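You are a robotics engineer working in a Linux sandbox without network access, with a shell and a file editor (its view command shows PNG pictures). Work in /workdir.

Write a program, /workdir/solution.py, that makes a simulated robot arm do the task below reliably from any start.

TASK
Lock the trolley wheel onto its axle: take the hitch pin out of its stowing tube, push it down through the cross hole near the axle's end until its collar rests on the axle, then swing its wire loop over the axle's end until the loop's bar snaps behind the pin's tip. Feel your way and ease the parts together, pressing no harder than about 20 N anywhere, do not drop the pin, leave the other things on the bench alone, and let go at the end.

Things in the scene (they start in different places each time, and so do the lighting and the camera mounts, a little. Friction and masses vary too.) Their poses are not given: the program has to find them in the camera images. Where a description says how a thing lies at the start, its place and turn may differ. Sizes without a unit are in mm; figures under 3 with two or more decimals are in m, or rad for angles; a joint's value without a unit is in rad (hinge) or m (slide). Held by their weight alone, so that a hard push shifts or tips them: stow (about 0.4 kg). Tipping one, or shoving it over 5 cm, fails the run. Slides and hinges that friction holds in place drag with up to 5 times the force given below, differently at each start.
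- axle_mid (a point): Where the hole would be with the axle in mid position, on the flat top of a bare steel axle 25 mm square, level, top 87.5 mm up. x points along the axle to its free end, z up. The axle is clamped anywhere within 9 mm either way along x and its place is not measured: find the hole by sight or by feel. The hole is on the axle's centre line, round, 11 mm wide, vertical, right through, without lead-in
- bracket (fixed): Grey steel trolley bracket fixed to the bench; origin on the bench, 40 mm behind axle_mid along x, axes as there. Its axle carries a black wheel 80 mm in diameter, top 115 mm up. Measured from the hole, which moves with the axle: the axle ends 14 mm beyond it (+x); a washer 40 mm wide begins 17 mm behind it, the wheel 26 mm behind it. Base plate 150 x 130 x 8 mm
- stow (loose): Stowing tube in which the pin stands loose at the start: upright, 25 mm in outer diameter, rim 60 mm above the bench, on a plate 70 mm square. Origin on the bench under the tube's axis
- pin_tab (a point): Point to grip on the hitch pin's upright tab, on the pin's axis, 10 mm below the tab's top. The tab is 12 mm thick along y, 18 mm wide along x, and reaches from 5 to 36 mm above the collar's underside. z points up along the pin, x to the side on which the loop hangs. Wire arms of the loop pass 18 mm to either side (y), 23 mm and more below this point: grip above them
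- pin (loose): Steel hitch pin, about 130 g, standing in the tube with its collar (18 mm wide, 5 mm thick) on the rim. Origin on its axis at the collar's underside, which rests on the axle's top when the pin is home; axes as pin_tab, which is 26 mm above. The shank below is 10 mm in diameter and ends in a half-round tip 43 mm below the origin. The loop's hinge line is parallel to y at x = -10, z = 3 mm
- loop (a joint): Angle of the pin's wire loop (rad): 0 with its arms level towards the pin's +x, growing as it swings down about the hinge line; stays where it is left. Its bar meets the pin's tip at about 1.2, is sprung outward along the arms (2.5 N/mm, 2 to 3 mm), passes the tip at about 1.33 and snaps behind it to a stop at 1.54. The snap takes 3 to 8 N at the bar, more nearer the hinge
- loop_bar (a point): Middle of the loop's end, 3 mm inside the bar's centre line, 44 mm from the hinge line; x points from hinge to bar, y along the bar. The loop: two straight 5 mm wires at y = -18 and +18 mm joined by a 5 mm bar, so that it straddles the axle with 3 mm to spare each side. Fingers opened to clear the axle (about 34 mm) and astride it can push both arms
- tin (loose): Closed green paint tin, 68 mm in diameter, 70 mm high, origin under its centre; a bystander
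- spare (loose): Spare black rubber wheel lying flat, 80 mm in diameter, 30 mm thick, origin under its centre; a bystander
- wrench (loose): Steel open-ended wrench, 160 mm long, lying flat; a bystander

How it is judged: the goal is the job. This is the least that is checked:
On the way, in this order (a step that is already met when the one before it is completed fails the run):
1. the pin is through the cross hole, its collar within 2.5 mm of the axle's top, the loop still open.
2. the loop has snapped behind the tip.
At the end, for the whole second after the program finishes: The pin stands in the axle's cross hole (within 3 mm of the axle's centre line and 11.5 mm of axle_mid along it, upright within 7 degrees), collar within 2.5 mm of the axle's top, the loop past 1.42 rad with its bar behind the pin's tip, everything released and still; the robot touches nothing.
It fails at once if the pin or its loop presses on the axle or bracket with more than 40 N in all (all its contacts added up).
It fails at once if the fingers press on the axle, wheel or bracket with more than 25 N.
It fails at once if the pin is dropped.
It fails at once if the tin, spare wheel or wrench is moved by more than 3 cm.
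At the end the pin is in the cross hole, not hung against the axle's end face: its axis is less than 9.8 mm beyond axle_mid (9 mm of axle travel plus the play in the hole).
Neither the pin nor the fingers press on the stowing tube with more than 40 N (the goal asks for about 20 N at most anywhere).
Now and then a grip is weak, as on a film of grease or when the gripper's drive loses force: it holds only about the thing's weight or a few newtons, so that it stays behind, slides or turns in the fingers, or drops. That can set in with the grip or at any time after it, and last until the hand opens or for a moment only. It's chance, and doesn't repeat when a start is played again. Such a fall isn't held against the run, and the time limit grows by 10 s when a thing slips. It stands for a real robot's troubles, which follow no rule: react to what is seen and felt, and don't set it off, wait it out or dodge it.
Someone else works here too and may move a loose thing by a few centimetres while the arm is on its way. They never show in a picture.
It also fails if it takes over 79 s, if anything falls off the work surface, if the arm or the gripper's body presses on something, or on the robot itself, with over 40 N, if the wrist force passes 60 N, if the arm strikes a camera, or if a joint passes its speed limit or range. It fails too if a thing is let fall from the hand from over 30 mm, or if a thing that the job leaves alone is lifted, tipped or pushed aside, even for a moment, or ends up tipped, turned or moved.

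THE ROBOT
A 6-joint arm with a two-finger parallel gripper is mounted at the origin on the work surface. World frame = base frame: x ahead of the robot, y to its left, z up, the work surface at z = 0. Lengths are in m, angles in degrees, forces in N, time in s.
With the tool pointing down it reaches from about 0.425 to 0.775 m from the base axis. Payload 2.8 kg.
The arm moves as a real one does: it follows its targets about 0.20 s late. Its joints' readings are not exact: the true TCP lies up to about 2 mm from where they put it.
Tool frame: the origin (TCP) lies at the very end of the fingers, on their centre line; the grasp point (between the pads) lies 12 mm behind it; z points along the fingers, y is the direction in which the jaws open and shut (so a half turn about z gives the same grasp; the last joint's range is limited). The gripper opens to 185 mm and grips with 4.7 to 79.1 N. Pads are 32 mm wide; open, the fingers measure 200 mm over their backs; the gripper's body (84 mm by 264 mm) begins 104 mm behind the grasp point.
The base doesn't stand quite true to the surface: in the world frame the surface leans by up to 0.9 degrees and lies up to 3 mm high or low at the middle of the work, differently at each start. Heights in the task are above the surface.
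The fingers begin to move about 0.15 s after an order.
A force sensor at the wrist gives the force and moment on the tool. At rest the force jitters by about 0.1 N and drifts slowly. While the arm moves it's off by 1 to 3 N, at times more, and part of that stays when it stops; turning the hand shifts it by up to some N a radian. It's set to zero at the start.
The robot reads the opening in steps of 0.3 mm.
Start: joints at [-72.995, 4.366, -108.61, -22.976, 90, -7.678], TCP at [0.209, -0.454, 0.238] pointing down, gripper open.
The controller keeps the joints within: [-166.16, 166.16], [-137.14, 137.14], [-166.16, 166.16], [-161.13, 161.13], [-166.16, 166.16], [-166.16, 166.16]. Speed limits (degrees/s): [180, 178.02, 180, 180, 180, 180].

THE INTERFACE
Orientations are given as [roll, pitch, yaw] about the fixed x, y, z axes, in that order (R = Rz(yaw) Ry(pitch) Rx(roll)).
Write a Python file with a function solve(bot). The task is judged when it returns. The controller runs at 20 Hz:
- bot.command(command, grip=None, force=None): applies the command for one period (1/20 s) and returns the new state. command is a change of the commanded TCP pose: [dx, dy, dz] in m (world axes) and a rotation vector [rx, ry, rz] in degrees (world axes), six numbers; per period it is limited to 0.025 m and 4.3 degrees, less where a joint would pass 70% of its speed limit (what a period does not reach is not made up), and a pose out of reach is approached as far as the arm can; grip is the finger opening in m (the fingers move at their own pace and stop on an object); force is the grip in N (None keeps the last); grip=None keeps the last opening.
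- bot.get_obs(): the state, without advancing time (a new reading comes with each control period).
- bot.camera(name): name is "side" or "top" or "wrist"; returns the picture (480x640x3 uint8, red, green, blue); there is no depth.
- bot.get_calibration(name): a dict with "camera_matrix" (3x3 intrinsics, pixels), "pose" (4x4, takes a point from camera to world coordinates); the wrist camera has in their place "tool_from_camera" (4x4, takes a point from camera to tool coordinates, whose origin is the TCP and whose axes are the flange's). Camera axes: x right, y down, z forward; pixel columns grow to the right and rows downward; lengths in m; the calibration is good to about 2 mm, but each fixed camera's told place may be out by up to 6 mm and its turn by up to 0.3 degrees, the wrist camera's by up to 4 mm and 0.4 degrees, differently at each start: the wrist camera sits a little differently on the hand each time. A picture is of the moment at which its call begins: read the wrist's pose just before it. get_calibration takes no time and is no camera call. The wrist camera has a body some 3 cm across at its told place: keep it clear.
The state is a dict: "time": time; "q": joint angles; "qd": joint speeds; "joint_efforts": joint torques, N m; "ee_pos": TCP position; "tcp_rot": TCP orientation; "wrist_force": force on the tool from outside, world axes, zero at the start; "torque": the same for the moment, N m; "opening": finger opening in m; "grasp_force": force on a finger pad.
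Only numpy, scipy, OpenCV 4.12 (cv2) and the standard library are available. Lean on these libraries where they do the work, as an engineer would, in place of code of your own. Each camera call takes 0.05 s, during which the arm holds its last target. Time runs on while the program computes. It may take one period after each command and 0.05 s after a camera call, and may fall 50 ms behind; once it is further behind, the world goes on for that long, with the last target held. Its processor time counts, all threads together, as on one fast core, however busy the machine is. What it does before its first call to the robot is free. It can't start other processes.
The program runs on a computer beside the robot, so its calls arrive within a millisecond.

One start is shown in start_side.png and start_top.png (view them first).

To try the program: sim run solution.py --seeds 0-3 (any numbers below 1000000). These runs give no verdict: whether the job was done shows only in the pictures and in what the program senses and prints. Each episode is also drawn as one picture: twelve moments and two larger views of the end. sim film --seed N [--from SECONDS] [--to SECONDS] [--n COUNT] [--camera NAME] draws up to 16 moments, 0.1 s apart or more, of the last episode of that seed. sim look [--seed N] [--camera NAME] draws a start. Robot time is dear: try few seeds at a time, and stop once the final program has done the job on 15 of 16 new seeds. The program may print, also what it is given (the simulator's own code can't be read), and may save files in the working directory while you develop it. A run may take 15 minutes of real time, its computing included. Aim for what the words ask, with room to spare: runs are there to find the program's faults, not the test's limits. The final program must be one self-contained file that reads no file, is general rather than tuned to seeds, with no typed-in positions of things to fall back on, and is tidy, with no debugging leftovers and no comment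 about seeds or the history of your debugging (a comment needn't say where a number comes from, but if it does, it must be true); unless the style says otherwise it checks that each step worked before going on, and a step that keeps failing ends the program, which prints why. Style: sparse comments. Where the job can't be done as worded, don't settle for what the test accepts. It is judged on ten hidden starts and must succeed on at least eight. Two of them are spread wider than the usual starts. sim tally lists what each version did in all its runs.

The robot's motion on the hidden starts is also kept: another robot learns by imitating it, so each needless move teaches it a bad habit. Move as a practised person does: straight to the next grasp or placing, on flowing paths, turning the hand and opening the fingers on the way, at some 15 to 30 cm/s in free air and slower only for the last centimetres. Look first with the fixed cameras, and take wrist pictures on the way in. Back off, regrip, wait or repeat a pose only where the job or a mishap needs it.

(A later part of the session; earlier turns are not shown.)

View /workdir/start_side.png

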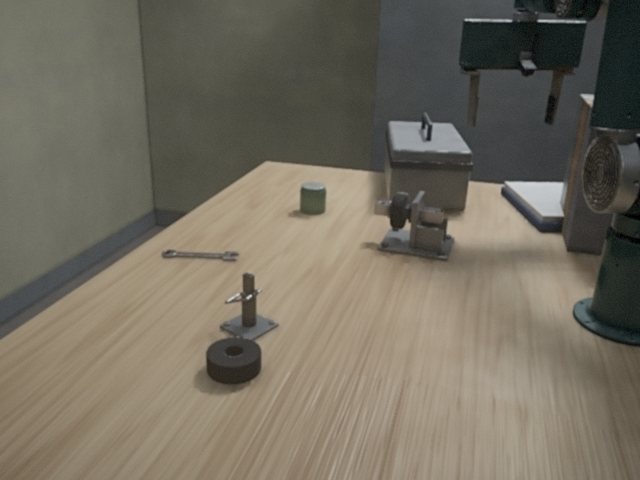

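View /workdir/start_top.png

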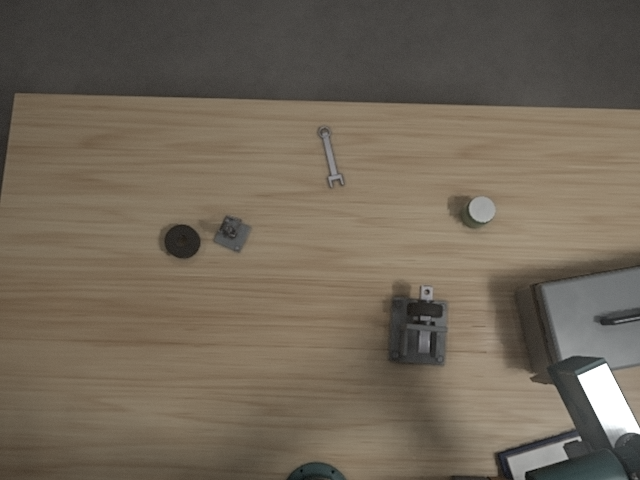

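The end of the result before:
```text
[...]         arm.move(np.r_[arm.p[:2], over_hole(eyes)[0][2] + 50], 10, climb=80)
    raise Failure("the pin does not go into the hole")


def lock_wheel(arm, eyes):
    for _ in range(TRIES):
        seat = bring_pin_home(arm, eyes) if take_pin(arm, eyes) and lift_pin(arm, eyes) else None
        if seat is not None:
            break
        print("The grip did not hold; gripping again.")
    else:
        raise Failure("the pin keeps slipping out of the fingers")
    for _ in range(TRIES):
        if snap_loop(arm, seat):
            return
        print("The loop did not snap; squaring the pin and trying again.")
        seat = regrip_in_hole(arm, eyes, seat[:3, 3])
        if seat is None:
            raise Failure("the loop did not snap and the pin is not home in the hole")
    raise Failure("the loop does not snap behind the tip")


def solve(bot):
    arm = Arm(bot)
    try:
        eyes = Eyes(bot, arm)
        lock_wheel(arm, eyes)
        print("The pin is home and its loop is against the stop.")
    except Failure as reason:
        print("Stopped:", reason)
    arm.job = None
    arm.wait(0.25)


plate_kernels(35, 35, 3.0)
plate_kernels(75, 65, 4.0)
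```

```bash
cd /workdir && sim run solution.py --seeds 100-103
```

```text
seed 100: ran (16.55 s)
  peaks (forces smoothed over 0.04 s; joint_speed as a share of its limit): {'wrist_N': 10.44, 'joint_speed': 0.4}
  printed:
    The pin is home and its loop is against the stop.
seed 101: ran (18.08 s, 0.08 s of it while the program computed)
  peaks (forces smoothed over 0.04 s; joint_speed as a share of its limit): {'wrist_N': 10.15, 'joint_speed': 0.25}
  printed:
    The pin is home and its loop is against the stop.
seed 102: ran (16.23 s, 0.08 s of it while the program computed)
  peaks (forces smoothed over 0.04 s; joint_speed as a share of its limit): {'wrist_N': 8.39, 'joint_speed': 0.43}
  printed:
    The pin is home and its loop is against the stop.
seed 103: ran (17.45 s)
  peaks (forces smoothed over 0.04 s; joint_speed as a share of its limit): {'wrist_N': 11.63, 'joint_speed': 0.23}
  printed:
    The pin is home and its loop is against the stop.
seed 100 drawn, picture: /workdir/pics/film_42_100.png
seed 101 drawn, picture: /workdir/pics/film_42_101.png
seed 102 drawn, picture: /workdir/pics/film_42_102.png
seed 103 drawn, picture: /workdir/pics/film_42_103.png
4 run
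```

View /workdir/pics/film_42_100.png

```bash
cd /workdir && sim run solution.py --seeds 104-107
```

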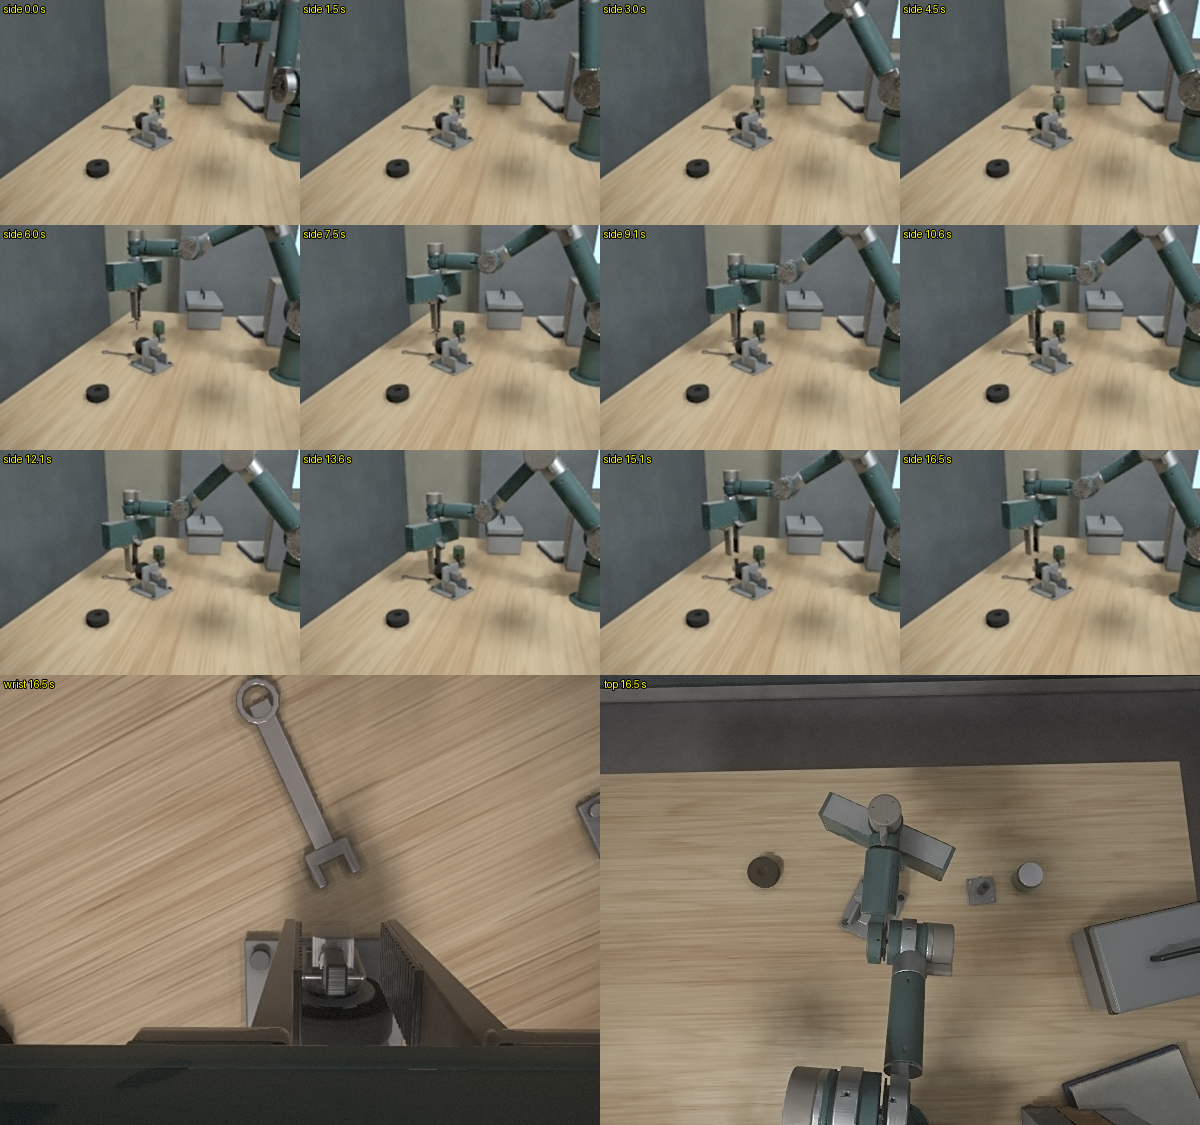

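```text
seed 104: ran (16.65 s)
  peaks (forces smoothed over 0.04 s; joint_speed as a share of its limit): {'wrist_N': 9.83, 'joint_speed': 0.41}
  printed:
    The pin is home and its loop is against the stop.
seed 105: ran (16.67 s, 0.07 s of it while the program computed)
  peaks (forces smoothed over 0.04 s; joint_speed as a share of its limit): {'wrist_N': 10.06, 'joint_speed': 0.21}
  printed:
    The pin is home and its loop is against the stop.
seed 106: ran (17.1 s)
  peaks (forces smoothed over 0.04 s; joint_speed as a share of its limit): {'wrist_N': 9.67, 'joint_speed': 0.32}
  printed:
    The pin is home and its loop is against the stop.
seed 107: ran (16.2 s, 0.05 s of it while the program computed)
  peaks (forces smoothed over 0.04 s; joint_speed as a share of its limit): {'wrist_N': 13.06, 'joint_speed': 0.23}
  printed:
    The pin is home and its loop is against the stop.
seed 104 drawn, picture: /workdir/pics/film_46_104.png
seed 105 drawn, picture: /workdir/pics/film_46_105.png
seed 106 drawn, picture: /workdir/pics/film_46_106.png
seed 107 drawn, picture: /workdir/pics/film_46_107.png
4 run
```

```bash
cd /workdir && sim run solution.py --seeds 108-111
```

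```text
seed 108: ran (15.5 s)
  peaks (forces smoothed over 0.04 s; joint_speed as a share of its limit): {'wrist_N': 11.23, 'joint_speed': 0.29}
  printed:
    The pin is home and its loop is against the stop.
seed 109: ran (17.16 s, 0.06 s of it while the program computed)
  peaks (forces smoothed over 0.04 s; joint_speed as a share of its limit): {'wrist_N': 9.15, 'joint_speed': 0.22}
  printed:
    The pin is home and its loop is against the stop.
seed 110: ran (16.45 s, 0.05 s of it while the program computed)
  peaks (forces smoothed over 0.04 s; joint_speed as a share of its limit): {'wrist_N': 9.28, 'joint_speed': 0.23}
  printed:
    The pin is home and its loop is against the stop.
seed 111: ran (16.6 s, 0.05 s of it while the program computed)
  peaks (forces smoothed over 0.04 s; joint_speed as a share of its limit): {'wrist_N': 10.83, 'joint_speed': 0.18}
  printed:
    The pin is home and its loop is against the stop.
seed 108 drawn, picture: /workdir/pics/film_50_108.png
seed 109 drawn, picture: /workdir/pics/film_50_109.png
seed 110 drawn, picture: /workdir/pics/film_50_110.png
seed 111 drawn, picture: /workdir/pics/film_50_111.png
4 run
```

```bash
cd /workdir && sim run solution.py --seeds 112-115 && python3 -c "
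import cv2,glob,numpy as np
t=[]
for s in range(100,116):
    f=sorted(glob.glob(f'pics/film_*_{s}.png'))[-1]
    im=cv2.imread(f)[675:,:600][215:385,235:435]
    im=cv2.resize(im,None,fx=1.8,fy=1.8,interpolation=cv2.INTER_CUBIC)
    im=(255*(im/255.)**0.7).astype(np.uint8)
    cv2.putText(im,str(s),(5,20),0,0.7,(0,255,255),2); t.append(im)
cv2.imwrite('m2.png',np.vstack([np.hstack(t[i:i+4]) for i in range(0,16,4)]))
"
```

```text
seed 112: ran (18.01 s, 0.06 s of it while the program computed)
  peaks (forces smoothed over 0.04 s; joint_speed as a share of its limit): {'wrist_N': 13.89, 'joint_speed': 0.42}
  printed:
    The grip did not hold; gripping again.
    The pin is home and its loop is against the stop.
seed 113: ran (16.8 s)
  peaks (forces smoothed over 0.04 s; joint_speed as a share of its limit): {'wrist_N': 9.28, 'joint_speed': 0.18}
  printed:
    The pin is home and its loop is against the stop.
seed 114: ran (17.87 s, 0.07 s of it while the program computed)
  peaks (forces smoothed over 0.04 s; joint_speed as a share of its limit): {'wrist_N': 10.7, 'joint_speed': 0.19}
  printed:
    The pin is home and its loop is against the stop.
seed 115: ran (18.6 s)
  peaks (forces smoothed over 0.04 s; joint_speed as a share of its limit): {'wrist_N': 15.41, 'joint_speed': 0.27}
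  printed:
    The pin is home and its loop is against the stop.
seed 112 drawn, picture: /workdir/pics/film_54_112.png
seed 113 drawn, picture: /workdir/pics/film_54_113.png
seed 114 drawn, picture: /workdir/pics/film_54_114.png
seed 115 drawn, picture: /workdir/pics/film_54_115.png
4 run
```

View /workdir/m2.png

View /workdir/pics/film_54_112.png

```bash
cd /workdir && sim tally
```

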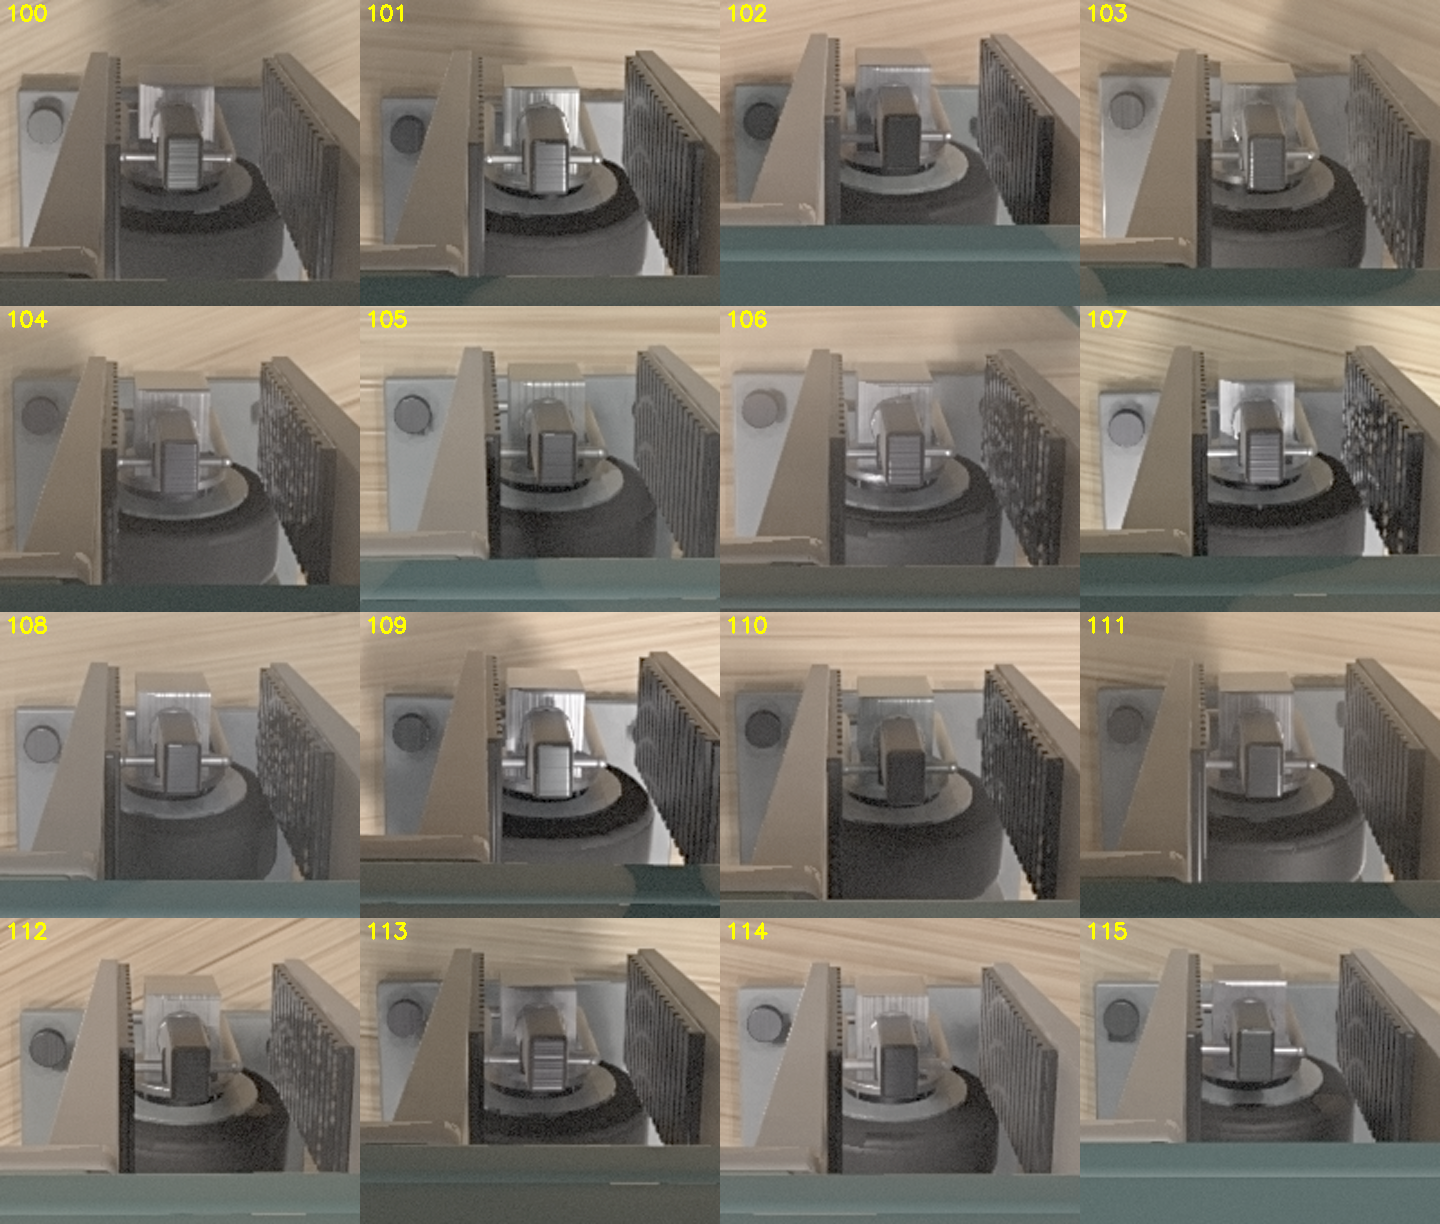

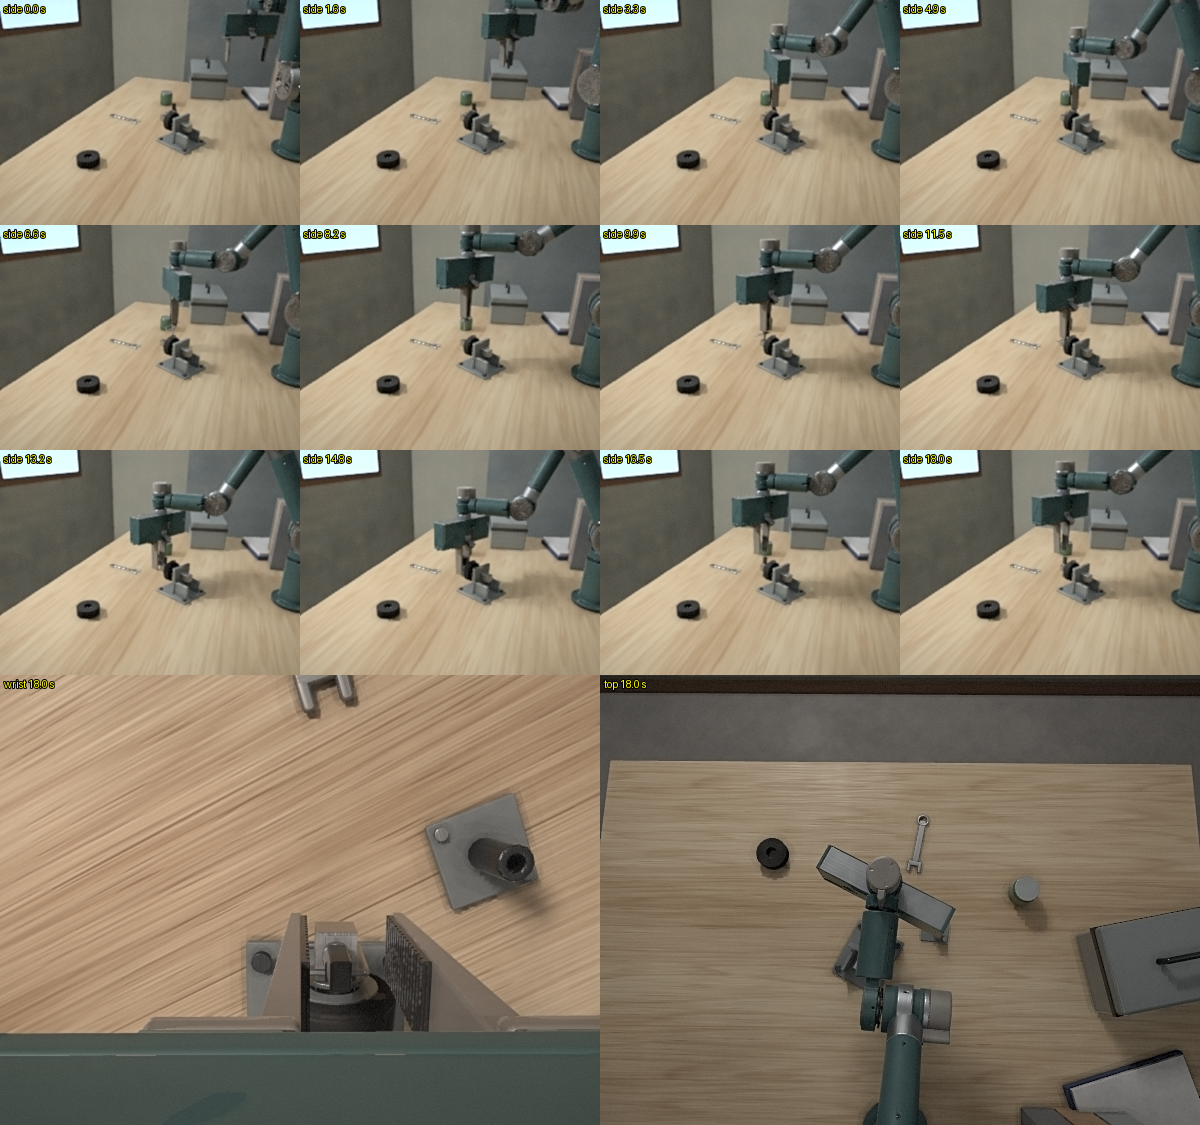

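```text
versions 1-5: 6 runs
version 6, dev.py: 6 runs, on seeds 4-9; peak wrist force 12 N, highest fall 0 mm, largest shift of a thing to be left alone 2 mm
version 7, dev.py: 8 runs, on seeds 10-17; peak wrist force 30 N, highest fall 0 mm, largest shift of a thing to be left alone 3 mm
version 8, dev.py: 4 runs, on seeds 3,14-16; peak wrist force 36 N, highest fall 0 mm, largest shift of a thing to be left alone 2 mm
version 9, dev.py: 4 runs, on seeds 15-18; peak wrist force 12 N, highest fall 0 mm, largest shift of a thing to be left alone 2 mm
version 10, testA.py: 1 runs, on seeds 17; peak wrist force 12 N, highest fall 0 mm, largest shift of a thing to be left alone 2 mm
version 11, testB.py: 1 runs, on seeds 17; peak wrist force 15 N, highest fall 8 mm, largest shift of a thing to be left alone 2 mm
version 12, testC.py: 1 runs, on seeds 17; peak wrist force 17 N, highest fall 0 mm, largest shift of a thing to be left alone 2 mm
version 13, testB.py: 1 runs, on seeds 17; peak wrist force 9 N, highest fall 18 mm, largest shift of a thing to be left alone 2 mm
version 14, testD.py: 1 runs, on seeds 17; peak wrist force 8 N, highest fall 0 mm, largest shift of a thing to be left alone 2 mm
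version 15, testD.py: 1 runs, on seeds 17; peak wrist force 5 N, highest fall 60 mm, largest shift of a thing to be left alone 2 mm
version 16, dev.py: 4 runs, on seeds 19-22; peak wrist force 15 N, highest fall 0 mm, largest shift of a thing to be left alone 2 mm
version 17, solution.py as it stands: 16 runs, on seeds 100-115; peak wrist force 15 N, highest fall 0 mm, largest shift of a thing to be left alone 2 mm
```

```bash
cd /workdir && printf 'def solve(bot):\n    for _ in range(10):\n        bot.command([0] * 6)\n' > idle.py && sim run idle.py --seeds 17 && sim tally | tail -2; rm idle.py
```

```text
seed 17: ran (1.8 s)
  peaks (forces smoothed over 0.04 s; joint_speed as a share of its limit): {'wrist_N': 0.02, 'joint_speed': 0.0}
seed 17 drawn, picture: /workdir/pics/film_55_17.png
1 run
version 17, solution.py as it stands: 16 runs, on seeds 100-115; peak wrist force 15 N, highest fall 0 mm, largest shift of a thing to be left alone 2 mm
version 18, idle.py: 1 runs, on seeds 17; peak wrist force 0 N, highest fall 0 mm, largest shift of a thing to be left alone 0 mm
```

```bash
cd /workdir && printf 'def solve(bot):\n    for _ in range(200):\n        bot.command([0] * 6)\n' > idle.py && sim run idle.py --seeds 17 && sim tally | tail -2; rm idle.py; sim tally --help 2>&1 | head -20; cat part_log.py; ls d
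```

```text
seed 17: ran (11.3 s)
  peaks (forces smoothed over 0.04 s; joint_speed as a share of its limit): {'wrist_N': 0.02, 'joint_speed': 0.0}
seed 17 drawn, picture: /workdir/pics/film_56_17.png
1 run
version 18, idle.py: 1 runs, on seeds 17; peak wrist force 0 N, highest fall 0 mm, largest shift of a thing to be left alone 0 mm
version 19, idle.py: 1 runs, on seeds 17; peak wrist force 0 N, highest fall 0 mm, largest shift of a thing to be left alone 0 mm
usage: sim tally [-h] [program]

positional arguments:
  program

options:
  -h, --help  show this help message and exit


import pickle, os, time as _time, traceback
LOG, STATES, PICS, CMDS = [], [], [], []
def log(name, *a, view=None, edges=None):
    pic = None
    if view is not None:
        pic = (view.raw, view.K, view.camera, edges)
    LOG.append((STATES[-1]['time'] if STATES else 0, name, [np.array(x) if isinstance(x, np.ndarray) else x for x in a], pic))
_vi = View.__init__
def _init(self, image, *a, **k):
    _vi(self, image, *a, **k); self.raw = image
View.__init__ = _init
class Rec:
    def __init__(s, b): s.b = b
    def command(s, c, *k):
        o = s.b.command(c, *k); STATES.append(o); CMDS.append((c, k)); return o
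    def get_obs(s): return s.b.get_obs()
    def camera(s, n):
        o = s.b.get_obs(); im = s.b.camera(n); PICS.append((n, o, im)); return im
    def get_calibration(s, n): return s.b.get_calibration(n)
_solve = solve
def solve(bot):
    try:
        r = Rec(bot); _solve(r); r.camera('wrist')
    except Exception:
        traceback.print_exc()
        print(traceback.format_exc())
    finally:
        n = 0
        while True:
            try:
                f = open('d/r%d.pkl' % n, 'xb'); break
            except FileExistsError:
                n += 1
        pickle.dump(dict(log=LOG, states=STATES, pics=PICS, cmds=CMDS, cal={c: bot.get_calibration(c) for c in ('top', 'side', 'wrist')}), f); f.close()
        print('record', n)
        np.set_printoptions(precision=2, suppress=True, linewidth=200)
        ent = [l for l in LOG if l[1] == 'ins' and l[2][0] > 0][:1]
        last = {l[1]: l for l in LOG if l[1] in ('pin', 'hole')}
        for t, n, a, _ in sorted([l for l in LOG if l[1] not in ('cal', 'close', 'insert', 'ins', 'loop', 'held', 'hole', 'holescan', 'stow', 'pin')] + ent + list(last.values()), key=lambda l: l[0]):
            print('%.2f' % t, n, *[('%.2f' % x if isinstance(x, (float, np.floating)) else x) for x in a])
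        LL = np.array([[l[2][1], *l[2][2], *l[2][3]] for l in LOG if l[1] == 'loop'] or [[0] * 7])
        print('sweep |y| early %.1f astride %.1f; snap force %.1f' % (abs(LL[(LL[:, 0] > -.1), 5]).max(initial=0), abs(LL[LL[:, 0] > .9, 5]).max(initial=0), LL[(LL[:, 0] > 1.1) & (LL[:, 0] < 1.45), 1].max(initial=0)), 'min grasp', round(min([o['grasp_force'] for o in STATES if abs(o['opening'] - .01186) < .0004] or [0]), 1))
        print('min scores', {k: round(float(min([l[2][i] for l in LOG if l[1] == k] or [0])), 2) for k, i in (('stow', 2), ('holescan', 1), ('held', 4))}, 'slipgain', round(max([l[2][3] - l[2][1] for l in LOG if l[1] == 'held'] or [0]), 2), 'views', sum(l[1] == 'hole' for l in LOG))
r0.pkl
r1.pkl
r10.pkl
r11.pkl
r12.pkl
r13.pkl
r14.pkl
r15.pkl
r16.pkl
r17.pkl
r18.pkl
r19.pkl
r2.pkl
r20.pkl
r21.pkl
r22.pkl
r23.pkl
r24.pkl
r25.pkl
r26.pkl
r27.pkl
r28.pkl
r29.pkl
r3.pkl
r30.pkl
r31.pkl
r32.pkl
r33.pkl
r34.pkl
r35.pkl
r4.pkl
r5.pkl
r6.pkl
r7.pkl
r8.pkl
r9.pkl
s0_0.pkl
s1_0.pkl
```

```bash
cd /workdir && cat > tube.py <<'E'
import pickle,sys,numpy as np
np.set_printoptions(precision=1,suppress=True,linewidth=200)
for n in sys.argv[1:]:
    r=pickle.load(open(f'd/r{n}.pkl','rb')); S=r['states']
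    pin=[l for l in r['log'] if l[1]=='pin'][-1]
    print('rec',n,pin[0],pin[2])
    i0=next(i for i,o in enumerate(S) if o['opening']<0.02)
    p0=np.array(S[i0]['ee_pos'])*1000; f0=np.array(S[i0-3]['wrist_force'])
    rad=p0[:2]/np.linalg.norm(p0[:2]); M=np.array([[*rad,0],[-rad[1],rad[0],0],[0,0,1]])
    print(' yaw rel radial', S[i0]['tcp_rot'][2]-np.degrees(np.arctan2(rad[1],rad[0])))
    for o in S[i0-3:i0+26]:
        print('  %.2f'%o['time'],M@(np.array(o['ee_pos'])*1000-p0),M@(np.array(o['wrist_force'])-f0),'%.1f %.1f'%(o['opening']*1000,o['grasp_force']))
    print([ (k,round(o['time'],2)) for k,o,_ in r['pics']][:30])
E
python3 tube.py 32 33 34 35
```

```text
rec 32 2.95 [array([460.5, -34.6,  64.6,   0.1,   0.2,  -0.5,  -0.1,   0.2]), np.float32(0.56945175)]
 yaw rel radial 7.990971730158655
  3.65 [ 0.  -0.   0.6] [0. 0. 0.] 38.1 0.0
  3.70 [ 0.  -0.   0.3] [0.3 0.1 0. ] 34.0 0.0
  3.75 [ 0.  -0.   0.1] [ 0.3 -0.1 -0. ] 26.5 0.0
  3.80 [0. 0. 0.] [ 0.2 -0.1  0.1] 17.5 0.0
  3.85 [-0.   0.  -0.1] [-0.1  0.   0.5] 11.9 20.0
  3.90 [ 0.  -0.  -0.1] [-0.7  0.8  2. ] 11.9 20.0
  3.95 [ 0.   0.  -0.1] [-0.7  0.7  2. ] 11.9 20.0
  4.00 [ 0.   0.  -0.1] [0.2 0.6 2.9] 11.9 20.0
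  4.05 [-0.7  0.2 -0.1] [2.8 1.6 3. ] 11.9 20.0
  4.10 [-2.2  0.3  0.3] [ 0.9 -0.4 -2.8] 11.9 20.0
  4.15 [-2.5  0.3  2.5] [ 0.8 -0.5 -2.7] 11.9 20.0
  4.20 [-1.8  0.2  6.3] [ 0.5 -0.6 -1.8] 11.9 20.0
  4.25 [-1.   0.1 10.7] [-0.4  0.2 -1.2] 11.9 20.0
  4.30 [-0.8  0.1 15.2] [-0.3  0.  -1.7] 11.9 20.0
  4.35 [-0.7  0.1 20.2] [-0.6  0.6 -1.5] 11.9 20.0
  4.40 [-0.6  0.1 25.9] [-0.7 -0.3 -1.8] 11.9 20.0
  4.45 [-0.4  0.1 32.3] [-0.3 -0.2 -1.1] 11.9 20.0
  4.50 [-0.1  0.  39.1] [ 1.2 -0.8 -1.6] 11.9 20.0
  4.60 [ 1.5 -0.  53.6] [ 0.  -0.  -0.3] 11.9 20.0
  4.65 [ 2.6  0.7 60. ] [-1.2 -0.4 -1.9] 11.9 20.0
  4.70 [ 4.2  2.9 66.5] [-1.6 -0.3 -3. ] 11.9 20.0
  4.75 [ 7.7  6.2 74.1] [-0.3 -0.8 -1.5] 11.9 20.0
  4.85 [18.  15.2 89.7] [ 1.  -0.1 -0. ] 11.9 20.0
  4.90 [22.9 20.1 95.9] [-1.  -0.6 -1. ] 11.9 20.0
  4.95 [ 28.7  26.5 101.8] [-1.3 -0.9 -0.8] 11.9 20.0
  5.00 [ 36.6  34.5 107.1] [-0.3 -0.8  0.2] 11.9 20.0
  5.10 [ 54.1  51.5 115. ] [1.9 1.9 0.2] 11.9 20.0
  5.15 [ 61.1  58.9 117. ] [ 0.6  0.5 -0.7] 11.9 20.0
  5.20 [ 68.2  67.  118.4] [-0.1 -0.9 -2.2] 11.9 20.0
[('wrist', 0.0), ('top', 0.05), ('wrist', 1.2), ('wrist', 1.3), ('wrist', 1.55), ('wrist', 1.8), ('wrist', 2.05), ('wrist', 2.3), ('wrist', 2.55), ('wrist', 2.8), ('wrist', 4.5), ('wrist', 4.75), ('wrist', 5.0), ('wrist', 5.25), ('wrist', 5.5), ('wrist', 5.75), ('wrist', 6.0), ('wrist', 6.25), ('wrist', 6.5), ('wrist', 6.75), ('wrist', 15.6)]
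rec 33 3.7 [array([523.9, 136.4,  58.1,   0.3,   0.2,   0.3,   0. ,   0.2]), np.float32(0.5057926)]
 yaw rel radial 1.001705584275662
  4.35 [-0.  -0.   0.6] [0. 0. 0.] 38.1 0.0
  4.40 [0.  0.  0.3] [-0.2  0.2  0. ] 34.0 0.0
  4.45 [0.  0.  0.1] [-0.2  0.2  0. ] 26.5 0.0
  4.50 [0. 0. 0.] [-0.2  0.2 -0.1] 17.5 0.0
  4.55 [ 0.   0.  -0.1] [-0.2  0.9  0.7] 11.9 19.9
  4.60 [ 0.   0.  -0.1] [-0.9  1.2  1.7] 11.9 19.9
  4.65 [ 0.   0.  -0.1] [-0.9  1.2  1.8] 11.9 19.9
  4.70 [ 0.1  0.1 -0.1] [-0.7  1.1  1.7] 11.9 19.9
  4.75 [-0.4  0.1 -0.1] [2.4 0.8 4.7] 11.9 19.9
  4.80 [-1.8  0.2  0.1] [ 0.6 -0.2 -2.5] 11.9 19.9
  4.85 [-2.4  0.3  1.9] [ 0.4  0.3 -2.5] 11.9 19.9
  4.90 [-1.9  0.2  5.6] [-0.3  0.4 -2.3] 11.9 19.9
  4.95 [-0.8  0.1 10.4] [-0.6  0.6 -1.8] 11.9 19.9
  5.00 [-0.1  0.  15.7] [-0.8  0.3 -1.5] 11.9 19.9
  5.05 [ 0.2 -0.  21. ] [-1.2  0.1 -2. ] 11.9 19.9
  5.10 [ 0.3 -0.  26.8] [-1.1 -0.1 -2.1] 11.9 19.9
  5.15 [ 0.4 -0.  33.1] [-1.6 -0.1 -2.3] 11.9 19.9
  5.20 [ 0.6 -0.1 40. ] [-0.8  0.2 -2.4] 11.9 19.9
  5.30 [ 1.6 -0.2 54.7] [ 0.2  0.6 -1.5] 11.9 19.9
  5.35 [ 1.3 -0.4 61.1] [ 1.   1.4 -1.8] 11.9 19.9
  5.40 [-0.7 -2.2 67.7] [ 0.5  1.1 -1.9] 11.9 19.9
  5.45 [-3.2 -5.9 75.4] [ 0.4  1.3 -1.7] 11.9 19.9
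  5.55 [ -9.6 -16.8  90.9] [0.5 0.2 0.2] 11.9 19.9
  5.60 [-12.6 -22.7  97.3] [-0.1  1.6 -1. ] 11.9 19.9
  5.65 [-15.9 -30.6 103.8] [ 0.9  1.7 -0.7] 11.9 19.9
  5.70 [-20.8 -40.3 109.4] [ 0.4  0.6 -0.1] 11.9 19.9
  5.80 [-33.2 -60.5 116.9] [-1.1 -0.8 -0.4] 11.9 19.9
  5.85 [-38.9 -69.1 119.1] [-0.1  0.4 -0.5] 11.9 19.9
  5.90 [-45.  -78.5 120.7] [ 0.7  0.7 -1. ] 11.9 19.9
[('wrist', 0.0), ('top', 0.05), ('wrist', 1.15), ('wrist', 2.05), ('wrist', 2.3), ('wrist', 2.55), ('wrist', 2.8), ('wrist', 3.05), ('wrist', 3.3), ('wrist', 3.55), ('wrist', 5.2), ('wrist', 5.45), ('wrist', 5.7), ('wrist', 5.95), ('wrist', 6.2), ('wrist', 6.45), ('wrist', 6.7), ('wrist', 6.95), ('wrist', 7.2), ('wrist', 7.45), ('wrist', 7.7), ('wrist', 7.95), ('wrist', 16.05)]
rec 34 3.9 [array([525.9, 184.2,  59.2,   0.5,   0.2,   0.7,   0.1,  -0.3]), np.float32(0.50643873)]
 yaw rel radial 8.499005064905461
  4.55 [-0.   0.   0.7] [0. 0. 0.] 38.1 0.0
  4.60 [-0.   0.   0.3] [ 0.  -0.4 -0.2] 34.0 0.0
  4.65 [-0.   0.   0.1] [-0.2 -0.3 -0.2] 26.5 0.0
  4.70 [0. 0. 0.] [-0.1 -0.4  0. ] 17.5 0.0
  4.75 [ 0. -0. -0.] [-0.2 -1.3  0.8] 11.9 19.9
  4.80 [ 0.1 -0.  -0.1] [-0.5 -0.1  1.6] 11.9 20.0
  4.85 [ 0.1 -0.  -0.1] [-0.7 -0.3  1.5] 11.9 20.0
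  4.90 [ 0.1 -0.  -0. ] [-0.7 -0.3  1.5] 11.9 20.0
  4.95 [-0.4  0.  -0.1] [ 1.4 -0.3  6.2] 11.9 20.0
  5.00 [-1.6  0.2  0.1] [-0.4 -0.4 -2.3] 11.9 20.0
  5.05 [-2.4  0.3  1.7] [-0.1 -0.6 -2.6] 11.9 20.0
  5.10 [-1.9  0.3  5.3] [-0.1 -0.1 -2.5] 11.9 20.0
  5.15 [-0.9  0.1 10.1] [-0.  -0.3 -1.6] 11.9 20.0
  5.20 [-0.1  0.  15.5] [-1.3 -0.1 -1.6] 11.9 20.0
  5.25 [ 0.3 -0.  21. ] [-0.8  0.1 -1.7] 11.9 20.0
  5.30 [ 0.4 -0.1 26.8] [-1.1 -0.6 -1.4] 11.9 20.0
  5.35 [ 0.5 -0.1 33.1] [-1.7 -0.7 -1.8] 11.9 20.0
  5.40 [ 0.6 -0.1 39.8] [-0.6 -0.7 -2.2] 11.9 20.0
  5.50 [ 1.8 -0.2 54.5] [-0.1 -0.2 -0.6] 11.9 20.0
  5.55 [ 2.  -0.4 61. ] [-0.1  1.3 -1.4] 11.9 20.0
  5.60 [ 1.2 -2.5 67.5] [-0.8  1.2 -2. ] 11.9 20.0
  5.65 [ 0.6 -6.7 75.2] [-0.6  0.8 -1.4] 11.9 20.0
  5.75 [ -0.  -19.5  90.8] [-0.5  0.1  0.3] 11.9 20.0
  5.80 [ -0.6 -26.3  96.8] [ 0.2  1.8 -0.5] 11.9 20.0
  5.85 [ -2.  -35.2 101.5] [ 0.2  2.7 -1.5] 11.9 20.0
  5.90 [ -3.5 -46.4 105.8] [-0.5  0.8 -0.8] 11.9 20.0
  6.00 [ -6.2 -70.4 113. ] [-0.7 -0.6 -0.6] 11.9 20.0
  6.05 [ -7.5 -80.7 115.3] [-0.4  1.  -1.1] 11.9 20.0
  6.10 [ -9.1 -91.8 116.9] [-0.   2.1 -2.2] 11.9 20.0
[('wrist', 0.0), ('top', 0.05), ('wrist', 1.15), ('wrist', 2.25), ('wrist', 2.5), ('wrist', 2.75), ('wrist', 3.0), ('wrist', 3.25), ('wrist', 3.5), ('wrist', 3.75), ('wrist', 5.4), ('wrist', 5.65), ('wrist', 5.9), ('wrist', 6.15), ('wrist', 6.4), ('wrist', 6.65), ('wrist', 6.9), ('wrist', 7.15), ('wrist', 7.4), ('wrist', 7.65), ('wrist', 7.9), ('wrist', 8.15), ('wrist', 8.4), ('wrist', 16.05)]
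rec 35 3.75 [array([550.1, 184.2,  63.5,  -0.4,   0.3,  -0.3,   0.5,   0.3]), np.float32(0.50671613)]
 yaw rel radial -40.93226040904899
  4.55 [ 0.  -0.   0.6] [0. 0. 0.] 38.1 0.0
  4.60 [0.  0.  0.3] [ 0.1 -0.  -0.2] 34.0 0.0
  4.65 [0.  0.  0.1] [ 0.3 -0.3 -0.2] 26.5 0.0
  4.70 [0. 0. 0.] [ 0.1 -0.3 -0.2] 17.5 0.0
  4.75 [-0.   0.  -0.1] [-0.4 -1.2  0.3] 11.9 20.0
  4.80 [ 0.  -0.  -0.1] [-1.  -0.9  1.3] 11.9 20.0
  4.85 [ 0.  -0.  -0.1] [-1.  -0.8  1.3] 11.9 20.0
  4.90 [ 0.  -0.  -0.1] [-1.  -0.8  1.4] 11.9 20.0
  4.95 [-0.4  0.1 -0.1] [ 1.3 -0.8  5.5] 11.9 20.0
  5.00 [-1.5  0.1  0.1] [ 1.1 -1.3 -3.1] 11.9 20.0
  5.05 [-2.1  0.2  1.7] [ 0.7 -1.1 -3.4] 11.9 20.0
  5.10 [-1.7  0.2  5.2] [-0.5 -0.2 -2.8] 11.9 20.0
  5.15 [-0.8  0.1 10. ] [-1.8 -1.  -2.4] 11.9 20.0
  5.20 [ 0.  -0.  15.5] [-1.3 -0.8 -2.3] 11.9 20.0
  5.25 [ 0.5 -0.1 21.2] [-0.5 -0.3 -1.5] 11.9 20.0
  5.30 [ 0.8 -0.1 27.2] [-1.3 -0.2 -1.7] 11.9 20.0
  5.35 [ 0.8 -0.1 33.5] [-0.8 -0.1 -1.8] 11.9 20.0
  5.40 [ 1.  -0.1 40.4] [ 0.6 -0.9 -2. ] 11.9 20.0
  5.50 [ 1.8 -0.2 55. ] [ 0.4 -0.3 -1.2] 11.9 20.0
  5.55 [ 1.5 -0.4 61.5] [ 0.7  1.7 -2.3] 11.9 20.0
  5.60 [-0.7 -2.2 68.2] [ 0.3  1.1 -2.9] 11.9 20.0
  5.65 [-3.7 -5.7 75.8] [-0.   0.6 -2. ] 11.9 20.0
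  5.75 [-10.  -16.1  92.2] [-0.2 -1.2 -1.2] 11.9 20.0
  5.80 [-12.6 -21.9  99.8] [0.4 1.5 0.1] 11.9 20.0
  5.85 [-17.1 -29.4 105.7] [0.9 2.3 0.3] 11.9 20.0
  5.90 [-23.9 -38.6 110.3] [ 0.   1.9 -0.2] 11.9 20.0
  6.00 [-38.9 -58.  117.2] [-1.  -1.  -1.4] 11.9 20.0
  6.05 [-45.2 -66.2 119.5] [ 0.1  0.2 -1.7] 11.9 20.0
  6.10 [-52.  -75.4 121.2] [ 0.5  0.1 -2.4] 11.9 20.0
[('wrist', 0.0), ('top', 0.05), ('wrist', 1.15), ('wrist', 2.35), ('wrist', 2.6), ('wrist', 2.85), ('wrist', 3.1), ('wrist', 3.35), ('wrist', 3.6), ('wrist', 3.85), ('wrist', 5.4), ('wrist', 5.65), ('wrist', 5.9), ('wrist', 6.15), ('wrist', 6.4), ('wrist', 6.65), ('wrist', 6.9), ('wrist', 7.15), ('wrist', 7.4), ('wrist', 7.65), ('wrist', 16.0)]
```

```bash
cd /workdir && rm tube.py && sim tally solution.py | tail -3
```

```text
version 17, solution.py as it stands: 16 runs, on seeds 100-115; peak wrist force 15 N, highest fall 0 mm, largest shift of a thing to be left alone 2 mm
version 18, idle.py: 1 runs, on seeds 17; peak wrist force 0 N, highest fall 0 mm, largest shift of a thing to be left alone 0 mm
version 19, idle.py: 1 runs, on seeds 17; peak wrist force 0 N, highest fall 0 mm, largest shift of a thing to be left alone 0 mm
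```

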